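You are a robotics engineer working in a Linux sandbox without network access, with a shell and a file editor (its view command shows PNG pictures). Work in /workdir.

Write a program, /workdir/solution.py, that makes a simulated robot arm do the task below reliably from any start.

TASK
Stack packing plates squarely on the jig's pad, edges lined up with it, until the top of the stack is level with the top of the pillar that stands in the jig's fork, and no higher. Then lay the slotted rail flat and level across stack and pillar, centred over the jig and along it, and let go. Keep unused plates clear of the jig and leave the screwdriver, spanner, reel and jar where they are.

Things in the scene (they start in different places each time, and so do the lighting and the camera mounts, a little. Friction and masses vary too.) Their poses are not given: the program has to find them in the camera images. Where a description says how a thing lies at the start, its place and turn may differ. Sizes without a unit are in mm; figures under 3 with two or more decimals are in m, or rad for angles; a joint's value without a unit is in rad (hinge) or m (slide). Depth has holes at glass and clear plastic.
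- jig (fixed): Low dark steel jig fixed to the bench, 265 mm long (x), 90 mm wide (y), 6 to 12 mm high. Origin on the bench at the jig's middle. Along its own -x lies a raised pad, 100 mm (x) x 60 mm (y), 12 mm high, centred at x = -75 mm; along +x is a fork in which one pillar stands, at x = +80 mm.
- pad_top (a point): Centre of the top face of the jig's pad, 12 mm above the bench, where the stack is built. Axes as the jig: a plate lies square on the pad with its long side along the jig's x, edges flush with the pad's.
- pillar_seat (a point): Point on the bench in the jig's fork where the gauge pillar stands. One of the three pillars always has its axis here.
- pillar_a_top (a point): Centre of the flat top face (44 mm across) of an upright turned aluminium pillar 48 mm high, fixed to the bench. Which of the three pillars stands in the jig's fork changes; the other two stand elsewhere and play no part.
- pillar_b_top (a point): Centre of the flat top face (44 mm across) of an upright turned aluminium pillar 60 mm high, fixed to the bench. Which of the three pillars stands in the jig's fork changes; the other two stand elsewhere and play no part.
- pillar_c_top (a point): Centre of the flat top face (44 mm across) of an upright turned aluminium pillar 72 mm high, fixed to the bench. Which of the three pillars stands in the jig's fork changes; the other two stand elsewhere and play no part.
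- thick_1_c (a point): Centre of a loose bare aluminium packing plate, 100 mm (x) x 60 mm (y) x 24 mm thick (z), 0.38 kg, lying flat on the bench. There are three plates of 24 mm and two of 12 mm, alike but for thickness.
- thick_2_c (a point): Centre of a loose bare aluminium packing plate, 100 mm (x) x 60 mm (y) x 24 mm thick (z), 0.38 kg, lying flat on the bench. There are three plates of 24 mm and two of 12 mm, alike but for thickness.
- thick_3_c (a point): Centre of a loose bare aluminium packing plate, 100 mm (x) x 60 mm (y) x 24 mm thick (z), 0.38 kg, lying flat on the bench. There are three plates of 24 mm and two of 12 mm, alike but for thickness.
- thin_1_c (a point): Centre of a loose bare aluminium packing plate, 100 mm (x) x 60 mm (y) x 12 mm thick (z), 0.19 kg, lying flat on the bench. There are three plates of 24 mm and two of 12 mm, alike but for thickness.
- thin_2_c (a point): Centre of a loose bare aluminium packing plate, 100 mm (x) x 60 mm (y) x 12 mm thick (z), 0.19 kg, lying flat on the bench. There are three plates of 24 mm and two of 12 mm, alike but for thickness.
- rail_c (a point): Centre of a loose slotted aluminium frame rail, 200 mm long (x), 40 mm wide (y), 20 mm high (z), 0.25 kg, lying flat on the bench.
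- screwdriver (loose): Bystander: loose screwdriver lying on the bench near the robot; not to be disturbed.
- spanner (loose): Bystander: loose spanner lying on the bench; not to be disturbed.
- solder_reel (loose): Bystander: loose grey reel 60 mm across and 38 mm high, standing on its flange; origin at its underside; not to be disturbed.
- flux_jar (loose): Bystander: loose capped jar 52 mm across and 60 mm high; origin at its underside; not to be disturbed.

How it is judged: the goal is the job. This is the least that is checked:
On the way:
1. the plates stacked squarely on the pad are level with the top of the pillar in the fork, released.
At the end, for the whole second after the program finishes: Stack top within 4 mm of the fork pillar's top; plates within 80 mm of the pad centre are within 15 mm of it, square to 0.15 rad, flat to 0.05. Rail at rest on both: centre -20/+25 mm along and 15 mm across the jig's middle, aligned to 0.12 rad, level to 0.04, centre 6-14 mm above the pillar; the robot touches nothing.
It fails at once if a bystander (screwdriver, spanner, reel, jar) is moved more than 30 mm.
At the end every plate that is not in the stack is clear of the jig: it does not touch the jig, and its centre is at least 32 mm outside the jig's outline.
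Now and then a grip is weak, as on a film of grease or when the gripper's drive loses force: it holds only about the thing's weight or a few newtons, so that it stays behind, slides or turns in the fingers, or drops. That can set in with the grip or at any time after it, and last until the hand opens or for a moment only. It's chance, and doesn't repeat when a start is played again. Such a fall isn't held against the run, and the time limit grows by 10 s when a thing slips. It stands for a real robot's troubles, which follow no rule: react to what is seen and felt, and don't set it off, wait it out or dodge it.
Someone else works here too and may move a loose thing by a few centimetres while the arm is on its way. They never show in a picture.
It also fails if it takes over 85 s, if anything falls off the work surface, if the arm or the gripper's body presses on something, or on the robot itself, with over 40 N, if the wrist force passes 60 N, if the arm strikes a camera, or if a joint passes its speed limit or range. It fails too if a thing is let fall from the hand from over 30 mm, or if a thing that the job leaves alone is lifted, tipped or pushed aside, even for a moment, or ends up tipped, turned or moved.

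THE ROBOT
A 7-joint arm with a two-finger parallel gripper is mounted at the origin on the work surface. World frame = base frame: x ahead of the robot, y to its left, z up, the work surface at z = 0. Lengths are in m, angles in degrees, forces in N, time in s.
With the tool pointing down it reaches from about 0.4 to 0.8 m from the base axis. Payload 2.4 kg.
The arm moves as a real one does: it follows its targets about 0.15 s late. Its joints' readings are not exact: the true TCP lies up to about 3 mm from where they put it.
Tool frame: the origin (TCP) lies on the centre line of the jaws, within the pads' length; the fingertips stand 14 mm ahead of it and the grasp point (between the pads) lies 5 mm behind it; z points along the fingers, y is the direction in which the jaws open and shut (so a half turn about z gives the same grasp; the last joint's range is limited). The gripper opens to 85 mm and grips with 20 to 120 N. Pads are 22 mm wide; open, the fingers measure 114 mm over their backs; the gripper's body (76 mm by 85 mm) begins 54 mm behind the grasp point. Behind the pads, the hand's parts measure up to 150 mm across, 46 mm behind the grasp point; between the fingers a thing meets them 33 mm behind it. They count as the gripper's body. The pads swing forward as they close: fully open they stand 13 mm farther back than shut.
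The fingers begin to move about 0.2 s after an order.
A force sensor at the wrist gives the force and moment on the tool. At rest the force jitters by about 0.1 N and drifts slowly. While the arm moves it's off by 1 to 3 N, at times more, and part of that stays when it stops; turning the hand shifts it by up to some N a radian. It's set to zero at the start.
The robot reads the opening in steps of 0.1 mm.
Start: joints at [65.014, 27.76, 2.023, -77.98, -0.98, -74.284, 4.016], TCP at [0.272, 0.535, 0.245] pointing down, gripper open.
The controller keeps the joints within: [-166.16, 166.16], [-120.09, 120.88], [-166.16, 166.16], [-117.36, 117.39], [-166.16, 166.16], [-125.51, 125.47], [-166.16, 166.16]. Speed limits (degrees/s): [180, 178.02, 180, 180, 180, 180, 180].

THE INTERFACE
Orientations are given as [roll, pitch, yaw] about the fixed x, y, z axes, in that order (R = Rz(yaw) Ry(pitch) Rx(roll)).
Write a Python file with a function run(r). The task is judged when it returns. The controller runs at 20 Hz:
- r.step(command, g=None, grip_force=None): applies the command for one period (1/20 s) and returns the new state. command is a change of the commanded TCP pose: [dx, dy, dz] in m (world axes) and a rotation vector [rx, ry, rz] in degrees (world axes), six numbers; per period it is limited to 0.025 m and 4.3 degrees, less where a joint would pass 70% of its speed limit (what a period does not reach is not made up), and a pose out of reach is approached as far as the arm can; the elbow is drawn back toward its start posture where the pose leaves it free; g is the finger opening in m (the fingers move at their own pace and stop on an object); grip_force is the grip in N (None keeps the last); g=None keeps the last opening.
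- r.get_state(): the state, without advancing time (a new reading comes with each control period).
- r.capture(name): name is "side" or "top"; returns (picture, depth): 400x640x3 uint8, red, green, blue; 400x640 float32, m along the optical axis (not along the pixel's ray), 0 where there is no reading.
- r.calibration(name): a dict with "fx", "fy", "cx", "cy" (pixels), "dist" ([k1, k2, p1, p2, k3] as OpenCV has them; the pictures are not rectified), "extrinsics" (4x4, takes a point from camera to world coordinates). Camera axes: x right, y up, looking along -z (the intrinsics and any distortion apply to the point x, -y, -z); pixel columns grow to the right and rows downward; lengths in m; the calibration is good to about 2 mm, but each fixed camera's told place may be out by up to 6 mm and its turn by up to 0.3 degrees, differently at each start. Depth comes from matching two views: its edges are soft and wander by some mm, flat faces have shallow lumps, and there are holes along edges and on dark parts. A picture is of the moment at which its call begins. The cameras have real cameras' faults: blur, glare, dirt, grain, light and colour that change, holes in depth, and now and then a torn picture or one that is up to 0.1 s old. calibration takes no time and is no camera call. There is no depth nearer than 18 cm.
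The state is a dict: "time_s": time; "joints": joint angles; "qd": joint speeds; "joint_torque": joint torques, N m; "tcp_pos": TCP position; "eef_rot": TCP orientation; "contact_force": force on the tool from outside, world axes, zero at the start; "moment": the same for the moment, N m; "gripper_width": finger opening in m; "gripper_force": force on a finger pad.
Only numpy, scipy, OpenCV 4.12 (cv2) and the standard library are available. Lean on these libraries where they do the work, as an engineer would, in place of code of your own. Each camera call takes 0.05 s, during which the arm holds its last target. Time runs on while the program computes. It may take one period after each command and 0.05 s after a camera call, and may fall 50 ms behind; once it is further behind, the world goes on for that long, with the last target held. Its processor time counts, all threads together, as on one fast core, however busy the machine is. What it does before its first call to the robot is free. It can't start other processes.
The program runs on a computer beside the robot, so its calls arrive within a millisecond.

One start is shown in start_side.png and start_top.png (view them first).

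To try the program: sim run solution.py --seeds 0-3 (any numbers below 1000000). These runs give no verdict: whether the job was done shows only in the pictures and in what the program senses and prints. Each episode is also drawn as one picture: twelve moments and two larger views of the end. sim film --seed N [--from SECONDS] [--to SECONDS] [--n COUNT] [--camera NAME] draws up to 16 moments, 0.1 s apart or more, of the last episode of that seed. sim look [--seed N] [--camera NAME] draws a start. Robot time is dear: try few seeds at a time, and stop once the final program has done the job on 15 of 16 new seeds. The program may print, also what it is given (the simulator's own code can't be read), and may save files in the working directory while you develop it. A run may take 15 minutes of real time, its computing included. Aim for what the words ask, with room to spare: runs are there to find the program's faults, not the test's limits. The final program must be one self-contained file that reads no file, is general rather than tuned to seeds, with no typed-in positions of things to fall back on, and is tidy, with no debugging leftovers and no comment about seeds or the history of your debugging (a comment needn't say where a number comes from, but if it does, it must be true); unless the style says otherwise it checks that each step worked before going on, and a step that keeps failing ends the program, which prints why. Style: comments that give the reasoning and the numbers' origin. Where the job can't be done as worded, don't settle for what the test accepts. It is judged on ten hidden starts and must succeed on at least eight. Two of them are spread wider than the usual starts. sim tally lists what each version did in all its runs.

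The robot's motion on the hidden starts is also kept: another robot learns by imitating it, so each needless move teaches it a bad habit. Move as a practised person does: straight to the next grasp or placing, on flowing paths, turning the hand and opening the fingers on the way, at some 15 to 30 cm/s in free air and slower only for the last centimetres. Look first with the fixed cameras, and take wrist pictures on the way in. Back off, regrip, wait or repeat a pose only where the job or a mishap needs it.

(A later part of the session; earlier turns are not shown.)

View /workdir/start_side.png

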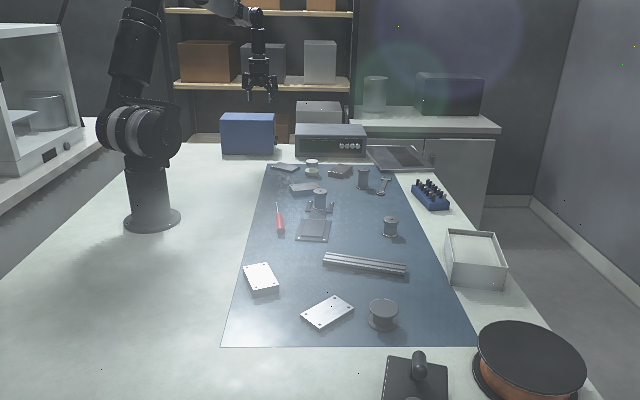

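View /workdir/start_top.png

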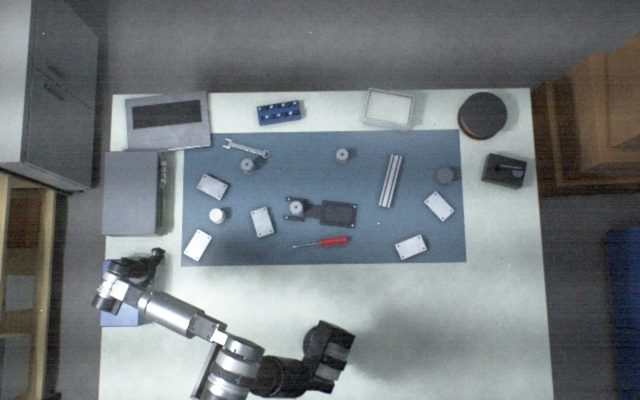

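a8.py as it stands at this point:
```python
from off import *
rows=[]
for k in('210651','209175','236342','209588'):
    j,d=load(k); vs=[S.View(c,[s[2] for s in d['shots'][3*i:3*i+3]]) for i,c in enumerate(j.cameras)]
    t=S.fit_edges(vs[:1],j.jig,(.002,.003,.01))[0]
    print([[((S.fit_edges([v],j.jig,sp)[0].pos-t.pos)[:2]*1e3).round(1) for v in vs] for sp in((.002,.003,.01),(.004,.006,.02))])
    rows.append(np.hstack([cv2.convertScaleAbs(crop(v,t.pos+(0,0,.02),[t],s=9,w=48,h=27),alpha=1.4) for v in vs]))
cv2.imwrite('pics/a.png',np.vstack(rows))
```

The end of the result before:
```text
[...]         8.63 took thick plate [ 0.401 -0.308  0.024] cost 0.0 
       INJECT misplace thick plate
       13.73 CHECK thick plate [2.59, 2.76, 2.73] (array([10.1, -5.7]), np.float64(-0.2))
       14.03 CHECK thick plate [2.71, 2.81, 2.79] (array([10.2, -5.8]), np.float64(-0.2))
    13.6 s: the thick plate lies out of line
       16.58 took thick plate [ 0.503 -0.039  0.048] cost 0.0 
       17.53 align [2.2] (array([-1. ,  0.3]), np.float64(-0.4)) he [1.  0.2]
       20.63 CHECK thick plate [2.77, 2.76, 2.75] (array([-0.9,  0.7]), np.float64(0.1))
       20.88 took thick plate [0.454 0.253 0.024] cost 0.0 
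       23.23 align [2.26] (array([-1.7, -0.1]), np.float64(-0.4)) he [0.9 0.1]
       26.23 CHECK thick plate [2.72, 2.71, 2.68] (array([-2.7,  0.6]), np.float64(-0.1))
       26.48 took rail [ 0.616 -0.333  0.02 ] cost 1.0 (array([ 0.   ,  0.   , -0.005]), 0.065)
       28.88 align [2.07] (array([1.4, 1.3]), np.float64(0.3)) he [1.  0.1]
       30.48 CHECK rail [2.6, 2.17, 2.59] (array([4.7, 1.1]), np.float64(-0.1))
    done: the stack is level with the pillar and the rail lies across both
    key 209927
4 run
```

```bash
cd /workdir; cat > mp.py <<'E'
import pickle,numpy as np,cv2
L=pickle.load(open('data/r228376.pkl','rb'))['log']
t=np.array([s['time_s'] for *_,s in L]);p=np.array([s['tcp_pos'] for *_,s in L]);w=np.array([s['gripper_width'] for *_,s in L])
v=np.linalg.norm(np.gradient(p,t,axis=0),axis=1); im=np.full((900,1500,3),255,'u1')
def pl(x,y,c): cv2.polylines(im,[np.c_[x,y].astype('i4')],False,c,2,cv2.LINE_AA)
pl(t*75,330-v*1000,(0,0,200));pl(t*75,330-p[:,2]*1000,(200,0,0));pl(t*75,330-w*1000,(0,150,0))
pl(700-p[:,1]*1100,620-p[:,2]*1100,(0,0,0)); pl(700-p[:,1]*600,1050-p[:,0]*600,(0,0,0))
cv2.imwrite('pics/a.png',im)
E
python3 mp.py; awk 'length>120{print FNR": "length}' solution.py; grep -n -i -e debug -e seed solution.py; sed -n 1,70p solution.py
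```

View /workdir/pics/a.png

```text
"""Stack plates on the jig's pad up to the top of the fork's pillar, then lay the rail on both.

Seeing: both cameras are levelled on the bench and reconciled with each other. Depth finds
things and tells their heights; colour edges then place them to about a millimetre.
Moving: each reach and each carry is one arc over a height map, ending in a short straight run.
Checking: a last look before each grasp, the fingers while carrying, a look at the held block
just above its seat, the wrist force at touchdown, and a look at what was laid while the fingers
close on the next thing. After a mishap the block is found again and the plan is made afresh.
"""
import itertools
from collections import Counter, deque
from dataclasses import dataclass, field, replace

import cv2
import numpy as np
from scipy import ndimage, optimize
from scipy.spatial.transform import Rotation

cv2.setNumThreads(1)    # processor time counts for all threads together, so more gain nothing

# Sizes from the task sheet, in m.
THICK, THIN, RAIL = (0.100, 0.060, 0.024), (0.100, 0.060, 0.012), (0.200, 0.040, 0.020)
STOCK = {RAIL: 1, THICK: 3, THIN: 2}
PAD_X, PAD_TOP = -0.075, 0.012
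PILLAR_X, PILLAR_RADIUS, PILLAR_HEIGHTS = 0.080, 0.022, (0.048, 0.060, 0.072)
# Half of the jig's outline (base plate, neck, fork) in its own frame, measured in the
# pictures; it agrees with the sheet's 265 x 90 mm.
JIG_HALF = np.array([(-0.140, 0), (-0.140, 0.045), (-0.010, 0.045), (-0.010, 0.025),
                     (0.042, 0.025), (0.042, 0.043), (0.125, 0.043)])
JIG_HEIGHT = 0.006
# Dark marks on the top faces, also measured in the pictures: the rail's two slots lie this far
# from its centre line, and each plate has four holes.
SLOT_Y = 0.010
HOLES = np.array([(x, y, 0) for x in (-0.041, 0.041) for y in (-0.021, 0.021)])

# The searched part of the bench, in front of the arm, in cells of about one top-camera pixel.
CELL = 0.004
GRID = np.stack(np.meshgrid(np.arange(0.12, 0.88, CELL), np.arange(-0.70, 0.70, CELL),
                            indexing="ij"), -1)
ALL_YAWS = np.radians(np.arange(0, 180, 7.5))
# Least merit() for a block found anywhere, near its old place, and in its old place. In clear
# pictures real blocks scored from 2.1 up, and other things on the bench up to about 1.7.
FOUND, NEARBY, SEEN = 1.9, 1.7, 1.5

PERIOD = 0.05
LAG = 0.135             # s by which the arm was measured to trail its target
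SPEED = 0.28            # m/s in free air
ACCELERATION = 0.9      # m/s^2; adds only a tenth to the load on the grip
TURN_SPEED = np.radians(72)     # the controller allows 86 degrees/s
MAX_TWIST = np.radians(150)     # hand's yaw against its bearing from the base; joint 7 ends at 166
CREEP = 0.011           # m/s into a contact; the arm is stiff, and 0.015 m/s gave up to 27 N
OVERRUN = 0.010         # a lowering path runs this far past its goal, so that the touch ends it
BUMP = 16               # N; well above the heaviest load (4 N) plus the sensor's error in motion
LIFT_OFF = 4            # periods for which a lagging hand still presses on what it gripped or laid
MAX_OPENING = 0.085
# Grip in N, ample for 0.38 kg. More does harm: the pads swing down as they shut, and a 50 N
# grip drove a plate into the bench with a 50 N spike at the wrist.
GRIP = 25
UNGRIPPABLE = 100       # cost of a grasp that must not be tried


class Failure(Exception):
    """The job cannot go on; the message says why."""


class Mishap(Exception):
    """A step went wrong with a block, in a way that another try may mend."""

    def __init__(self, block, what):
        super().__init__(f"the {block.name} {what}")
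```

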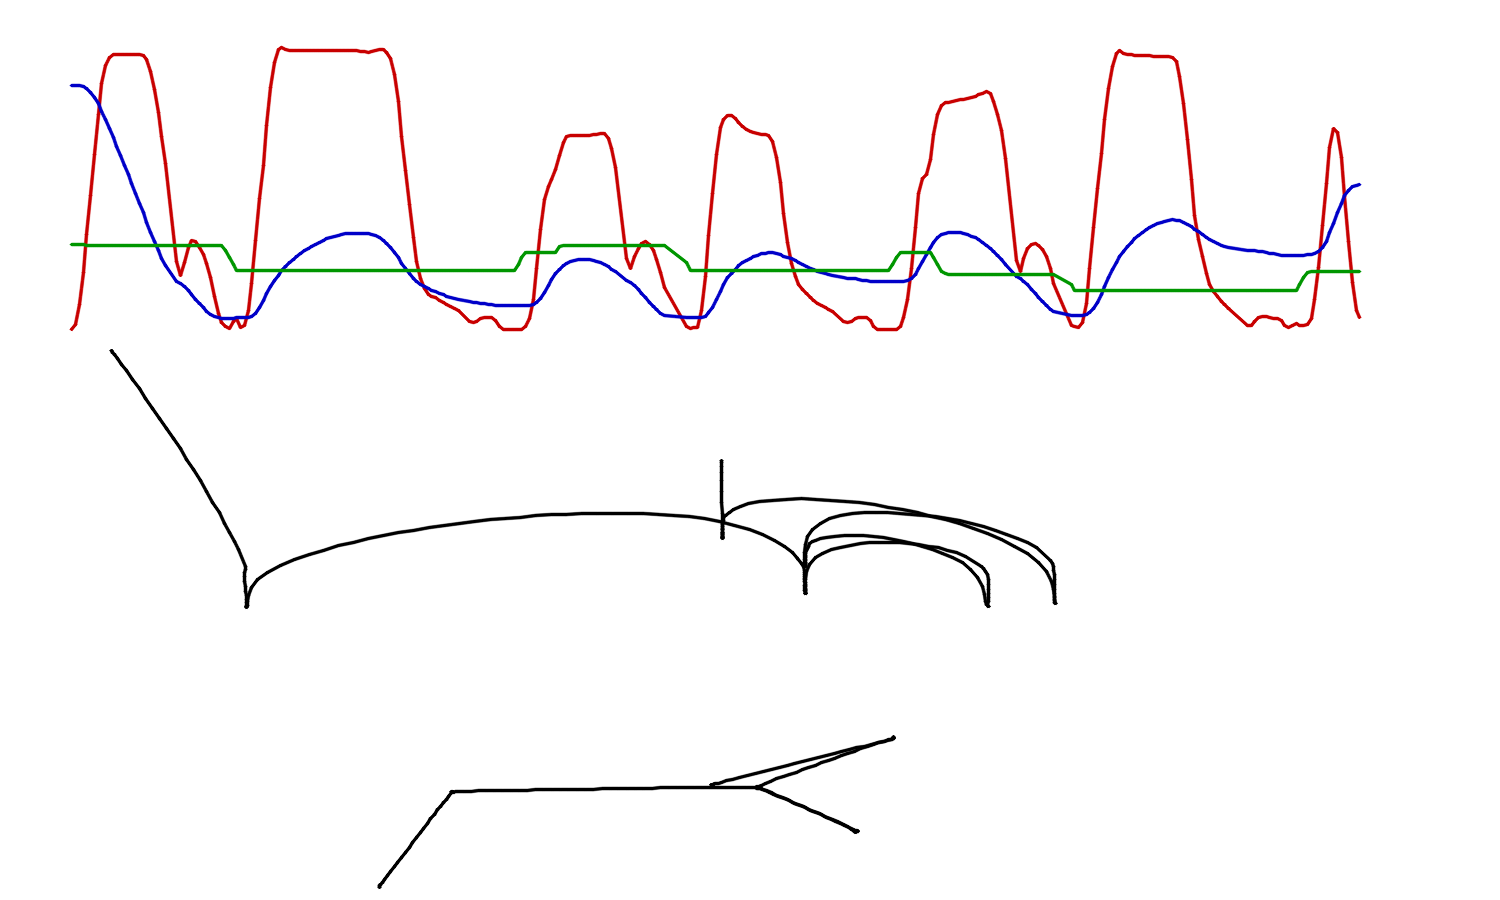

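```bash
cd /workdir; sed -i 's/other things on the bench up to about 1.7\./other things on the bench up to 1.8./' solution.py; sim run solution.py --seeds 5100-5107;  sim run solution.py --seeds 5108-5115
cat > sheet.py <<'E'
import cv2,glob,numpy as np,sys
a,b=map(int,sys.argv[1:3]); T=[]
for s in range(a,b+1):
    im=cv2.imread(sorted(glob.glob(f'pics/film_*_{s}.png'))[-1]); e=im[675:]
    t=np.hstack([cv2.resize(e[110:320,130:480],None,fx=1.4,fy=1.4),cv2.resize(e[170:380,780:1030],None,fx=1.4,fy=1.4)]); cv2.putText(t,str(s),(5,20),0,.7,(0,255,255),2); T.append(t)
cv2.imwrite(sys.argv[3],np.vstack([np.hstack(T[i:i+2]) for i in range(0,len(T),2)]))
E
python3 sheet.py 5100 5107 pics/a.png; python3 sheet.py 5108 5115 pics/b.png
```

View /workdir/pics/a.png

View /workdir/pics/b.png

```text
seed 5100: ran (20.32 s, 0.92 s of it while the program computed)
  peaks (forces smoothed over 0.04 s; joint_speed as a share of its limit): {'wrist_N': 11.31, 'joint_speed': 0.27}; upsets: ['thick_1 was moved 17 mm at 1.3 s']
  printed:
    pillar 48 mm; found: thin plate, thin plate, thick plate, thick plate, thick plate, rail
    2.0 s: the thick plate has been moved
    done: the stack is level with the pillar and the rail lies across both
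seed 5101: ran (22.21 s, 1.11 s of it while the program computed)
  peaks (forces smoothed over 0.04 s; joint_speed as a share of its limit): {'wrist_N': 14.89, 'joint_speed': 0.28}
  printed:
    pillar 48 mm; found: thick plate, thick plate, thin plate, thin plate, thick plate, rail
    15.2 s: the rail slipped out of the fingers
    done: the stack is level with the pillar and the rail lies across both
seed 5102: ran (19.07 s, 0.82 s of it while the program computed)
  peaks (forces smoothed over 0.04 s; joint_speed as a share of its limit): {'wrist_N': 14.09, 'joint_speed': 0.46}; upsets: ['thick_1 was moved 34 mm at 13.0 s']
  printed:
    pillar 48 mm; found: thin plate, thick plate, thick plate, thick plate, thin plate, rail
    done: the stack is level with the pillar and the rail lies across both
seed 5103: ran (19.86 s, 0.91 s of it while the program computed)
  peaks (forces smoothed over 0.04 s; joint_speed as a share of its limit): {'wrist_N': 11.06, 'joint_speed': 0.45}; upsets: ['thick_1 was moved 19 mm at 1.6 s']
  printed:
    pillar 48 mm; found: thin plate, thick plate, thick plate, thin plate, thick plate, rail
    2.5 s: the thick plate has been moved
    done: the stack is level with the pillar and the rail lies across both
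seed 5104: ran (24.55 s, 0.8 s of it while the program computed)
  peaks (forces smoothed over 0.04 s; joint_speed as a share of its limit): {'wrist_N': 21.03, 'joint_speed': 0.3}; upsets: ['thick_1 was moved 27 mm at 4.7 s']
  printed:
    pillar 72 mm; found: thin plate, thick plate, thin plate, thick plate, rail, thick plate
    12.5 s: the thick plate has been moved
    done: the stack is level with the pillar and the rail lies across both
seed 5105: ran (25.06 s, 0.86 s of it while the program computed)
  peaks (forces smoothed over 0.04 s; joint_speed as a share of its limit): {'wrist_N': 13.47, 'joint_speed': 0.33}; upsets: ['thick_1 was moved 19 mm at 5.4 s']
  printed:
    pillar 72 mm; found: thin plate, thick plate, thin plate, thick plate, rail, thick plate
    8.9 s: the thick plate has been moved
    done: the stack is level with the pillar and the rail lies across both
seed 5106: ran (20.82 s, 0.82 s of it while the program computed)
  peaks (forces smoothed over 0.04 s; joint_speed as a share of its limit): {'wrist_N': 20.1, 'joint_speed': 0.51}
  printed:
    pillar 60 mm; found: thin plate, thick plate, thick plate, thick plate, thin plate, rail
    done: the stack is level with the pillar and the rail lies across both
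seed 5107: ran (28.41 s, 1.16 s of it while the program computed)
  peaks (forces smoothed over 0.04 s; joint_speed as a share of its limit): {'wrist_N': 20.87, 'joint_speed': 0.4}
  printed:
    pillar 72 mm; found: thick plate, thick plate, thin plate, thick plate, rail, thin plate
    15.0 s: the thick plate slipped out of the fingers
    done: the stack is level with the pillar and the rail lies across both
seed 5100 drawn, picture: /workdir/pics/film_60_5100.png
seed 5101 drawn, picture: /workdir/pics/film_60_5101.png
seed 5102 drawn, picture: /workdir/pics/film_60_5102.png
seed 5103 drawn, picture: /workdir/pics/film_60_5103.png
seed 5104 drawn, picture: /workdir/pics/film_60_5104.png
seed 5105 drawn, picture: /workdir/pics/film_60_5105.png
seed 5106 drawn, picture: /workdir/pics/film_60_5106.png
seed 5107 drawn, picture: /workdir/pics/film_60_5107.png
8 run
seed 5108: ran (18.9 s, 0.95 s of it while the program computed)
  peaks (forces smoothed over 0.04 s; joint_speed as a share of its limit): {'wrist_N': 13.19, 'joint_speed': 0.28}
  printed:
    pillar 48 mm; found: thin plate, thick plate, thick plate, thick plate, thin plate, rail
    done: the stack is level with the pillar and the rail lies across both
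seed 5109: ran (20.02 s, 0.97 s of it while the program computed)
  peaks (forces smoothed over 0.04 s; joint_speed as a share of its limit): {'wrist_N': 18.17, 'joint_speed': 0.47}
  printed:
    pillar 48 mm; found: thick plate, thick plate, thin plate, thin plate, thick plate, rail
    done: the stack is level with the pillar and the rail lies across both
seed 5110: ran (19.06 s, 0.91 s of it while the program computed)
  peaks (forces smoothed over 0.04 s; joint_speed as a share of its limit): {'wrist_N': 21.93, 'joint_speed': 0.37}; upsets: ['thick_1 was moved 18 mm at 5.2 s']
  printed:
    pillar 60 mm; found: thin plate, thick plate, thin plate, thick plate, thick plate, rail
    7.6 s: the thick plate has been moved
    done: the stack is level with the pillar and the rail lies across both
seed 5111: ran (19.67 s, 0.88 s of it while the program computed)
  peaks (forces smoothed over 0.04 s; joint_speed as a share of its limit): {'wrist_N': 19.19, 'joint_speed': 0.41}; upsets: ['thick_1 was moved 30 mm at 1.6 s']
  printed:
    pillar 48 mm; found: thick plate, thin plate, thick plate, thin plate, thick plate, rail
    done: the stack is level with the pillar and the rail lies across both
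seed 5112: ran (24.97 s, 0.88 s of it while the program computed)
  peaks (forces smoothed over 0.04 s; joint_speed as a share of its limit): {'wrist_N': 13.5, 'joint_speed': 0.3}
  printed:
    pillar 72 mm; found: thick plate, thin plate, thin plate, rail, thick plate, thick plate
    done: the stack is level with the pillar and the rail lies across both
seed 5113: ran (19.62 s, 0.92 s of it while the program computed)
  peaks (forces smoothed over 0.04 s; joint_speed as a share of its limit): {'wrist_N': 12.23, 'joint_speed': 0.37}
  printed:
    pillar 60 mm; found: thin plate, thick plate, thin plate, rail, thick plate, thick plate
    done: the stack is level with the pillar and the rail lies across both
seed 5114: ran (19.77 s, 0.92 s of it while the program computed)
  peaks (forces smoothed over 0.04 s; joint_speed as a share of its limit): {'wrist_N': 22.5, 'joint_speed': 0.26}; upsets: ['thick_1 was moved 31 mm at 1.4 s']
  printed:
    pillar 48 mm; found: thin plate, thick plate, thick plate, thick plate, thin plate, rail
    2.2 s: the thick plate has been moved
    done: the stack is level with the pillar and the rail lies across both
seed 5115: ran (22.13 s, 1.18 s of it while the program computed)
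  peaks (forces smoothed over 0.04 s; joint_speed as a share of its limit): {'wrist_N': 17.64, 'joint_speed': 0.48}
  printed:
    pillar 48 mm; found: thick plate, thick plate, thin plate, thick plate, thin plate, rail
    14.2 s: the rail slipped out of the fingers
    done: the stack is level with the pillar and the rail lies across both
seed 5108 drawn, picture: /workdir/pics/film_68_5108.png
seed 5109 drawn, picture: /workdir/pics/film_68_5109.png
seed 5110 drawn, picture: /workdir/pics/film_68_5110.png
seed 5111 drawn, picture: /workdir/pics/film_68_5111.png
seed 5112 drawn, picture: /workdir/pics/film_68_5112.png
seed 5113 drawn, picture: /workdir/pics/film_68_5113.png
seed 5114 drawn, picture: /workdir/pics/film_68_5114.png
seed 5115 drawn, picture: /workdir/pics/film_68_5115.png
8 run
```

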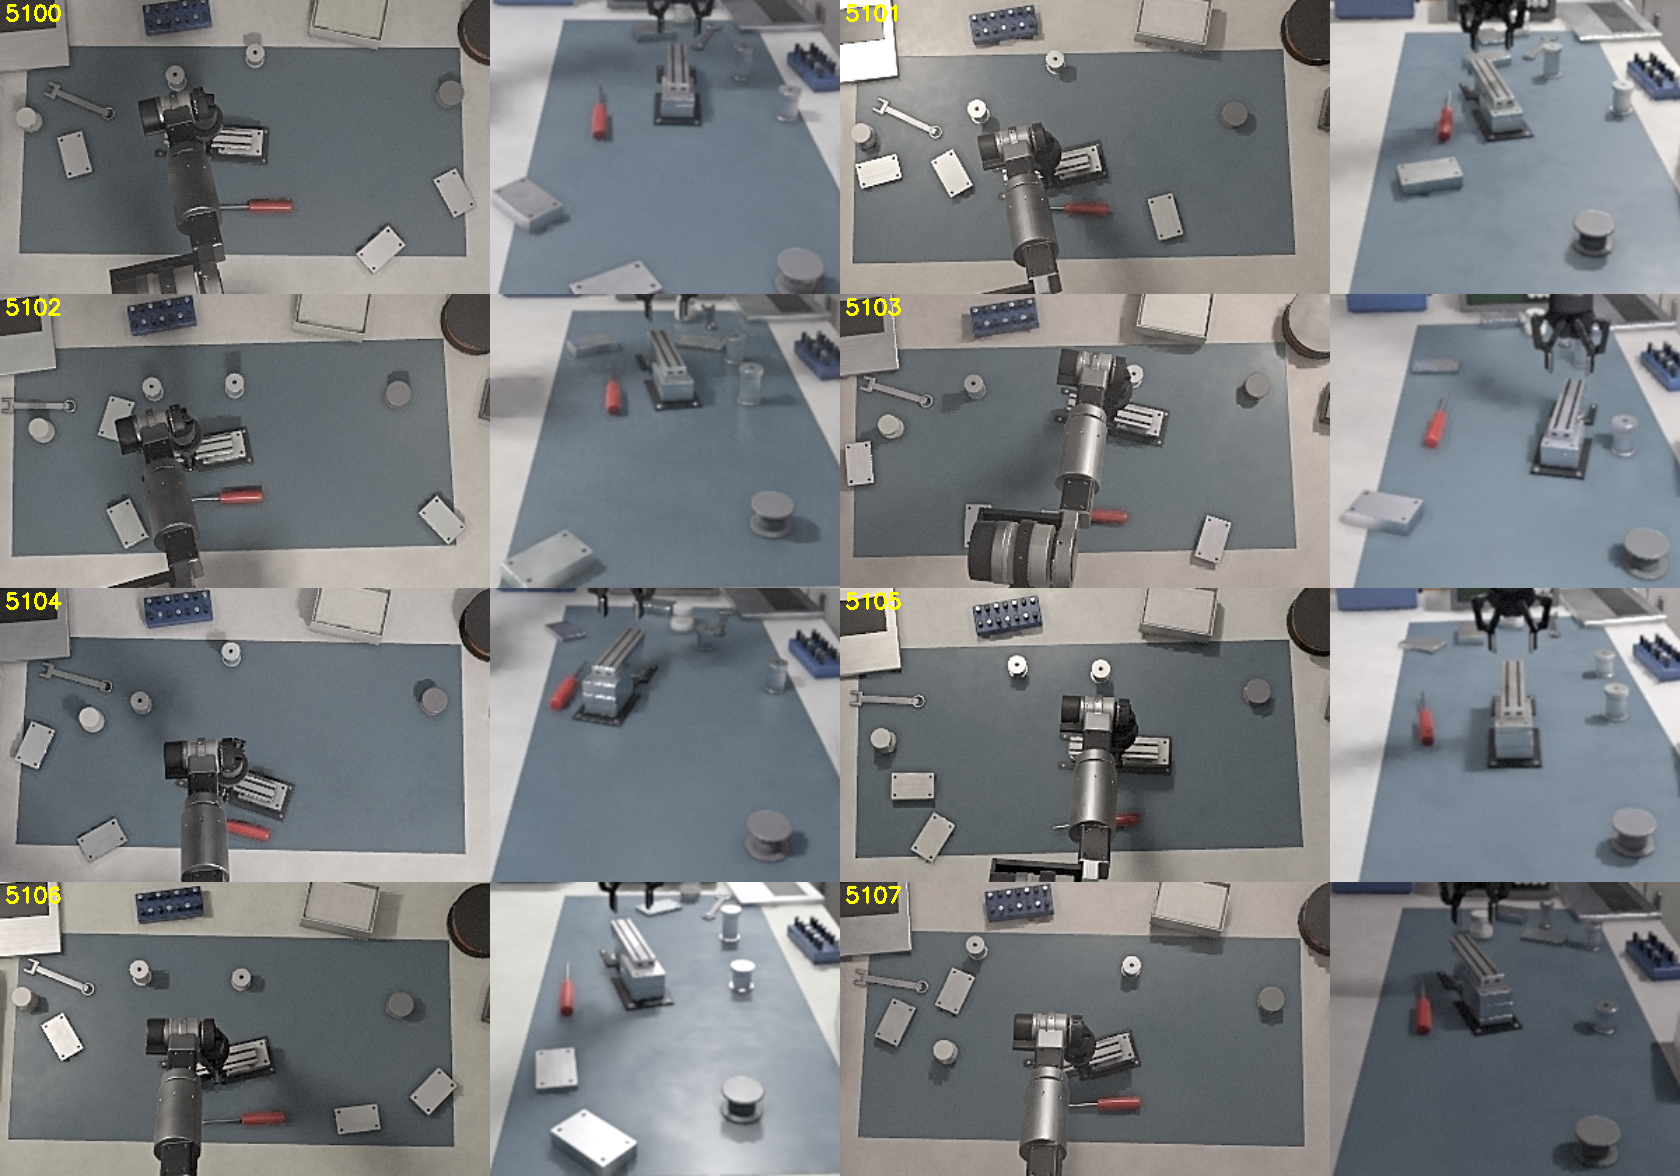

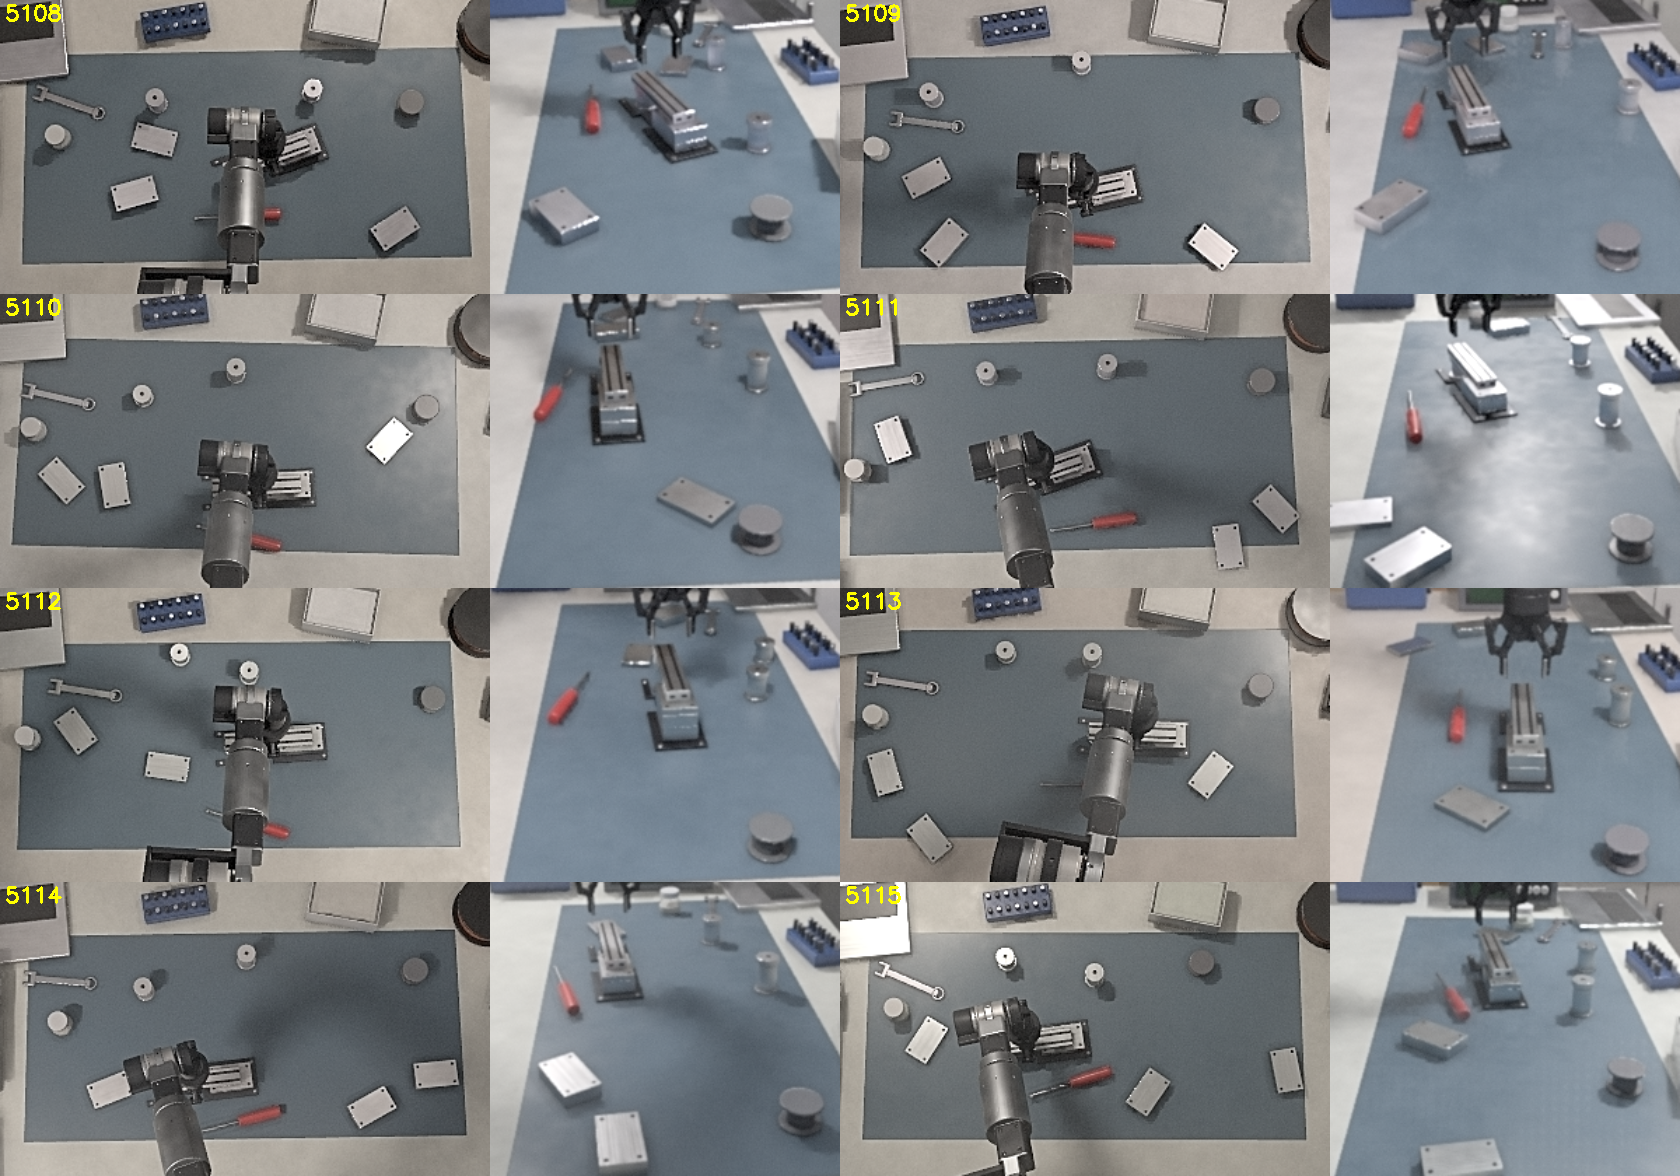

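```bash
cd /workdir; sim tally | cut -c1-220 | tail -40; grep -n -E "open\(|pickle|import os" solution.py | grep -v until_open
```

```text
versions 1-1: 4 runs
version 2, exp1.py: 1 runs, on seeds 4; peak wrist force 28 N, highest fall 0 mm, largest shift of a thing to be left alone 0 mm
version 3, dev.py: 2 runs, on seeds 0-1; peak wrist force 26 N, highest fall 2 mm, largest shift of a thing to be left alone 0 mm
version 4, dev.py: 8 runs, on seeds 2-9; peak wrist force 24 N, highest fall 0 mm, largest shift of a thing to be left alone 0 mm
version 5, dev.py: 2 runs, on seeds 6-7; peak wrist force 12 N, highest fall 0 mm, largest shift of a thing to be left alone 0 mm
version 6, dev.py: 1 runs, on seeds 7; peak wrist force 25 N, highest fall 0 mm, largest shift of a thing to be left alone 0 mm
version 7, dev.py: 8 runs, on seeds 10-17; peak wrist force 19 N, highest fall 0 mm, largest shift of a thing to be left alone 0 mm
version 8, dev.py: 6 runs, on seeds 20-25; peak wrist force 48 N, highest fall 49 mm, largest shift of a thing to be left alone 11 mm
version 9, dev.py: 8 runs, on seeds 24-31; peak wrist force 28 N, highest fall 28 mm, largest shift of a thing to be left alone 0 mm
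version 10, dev.py: 2 runs, on seeds 31-32; peak wrist force 10 N, highest fall 0 mm, largest shift of a thing to be left alone 0 mm
version 11, dev.py: 6 runs, on seeds 31-36; peak wrist force 21 N, highest fall 0 mm, largest shift of a thing to be left alone 0 mm
version 12, dev.py: 4 runs, on seeds 31-34; peak wrist force 21 N, highest fall 1 mm, largest shift of a thing to be left alone 0 mm
version 13, solution.py as it stands: 16 runs, on seeds 5100-5115; peak wrist force 22 N, highest fall 0 mm, largest shift of a thing to be left alone 0 mm
```

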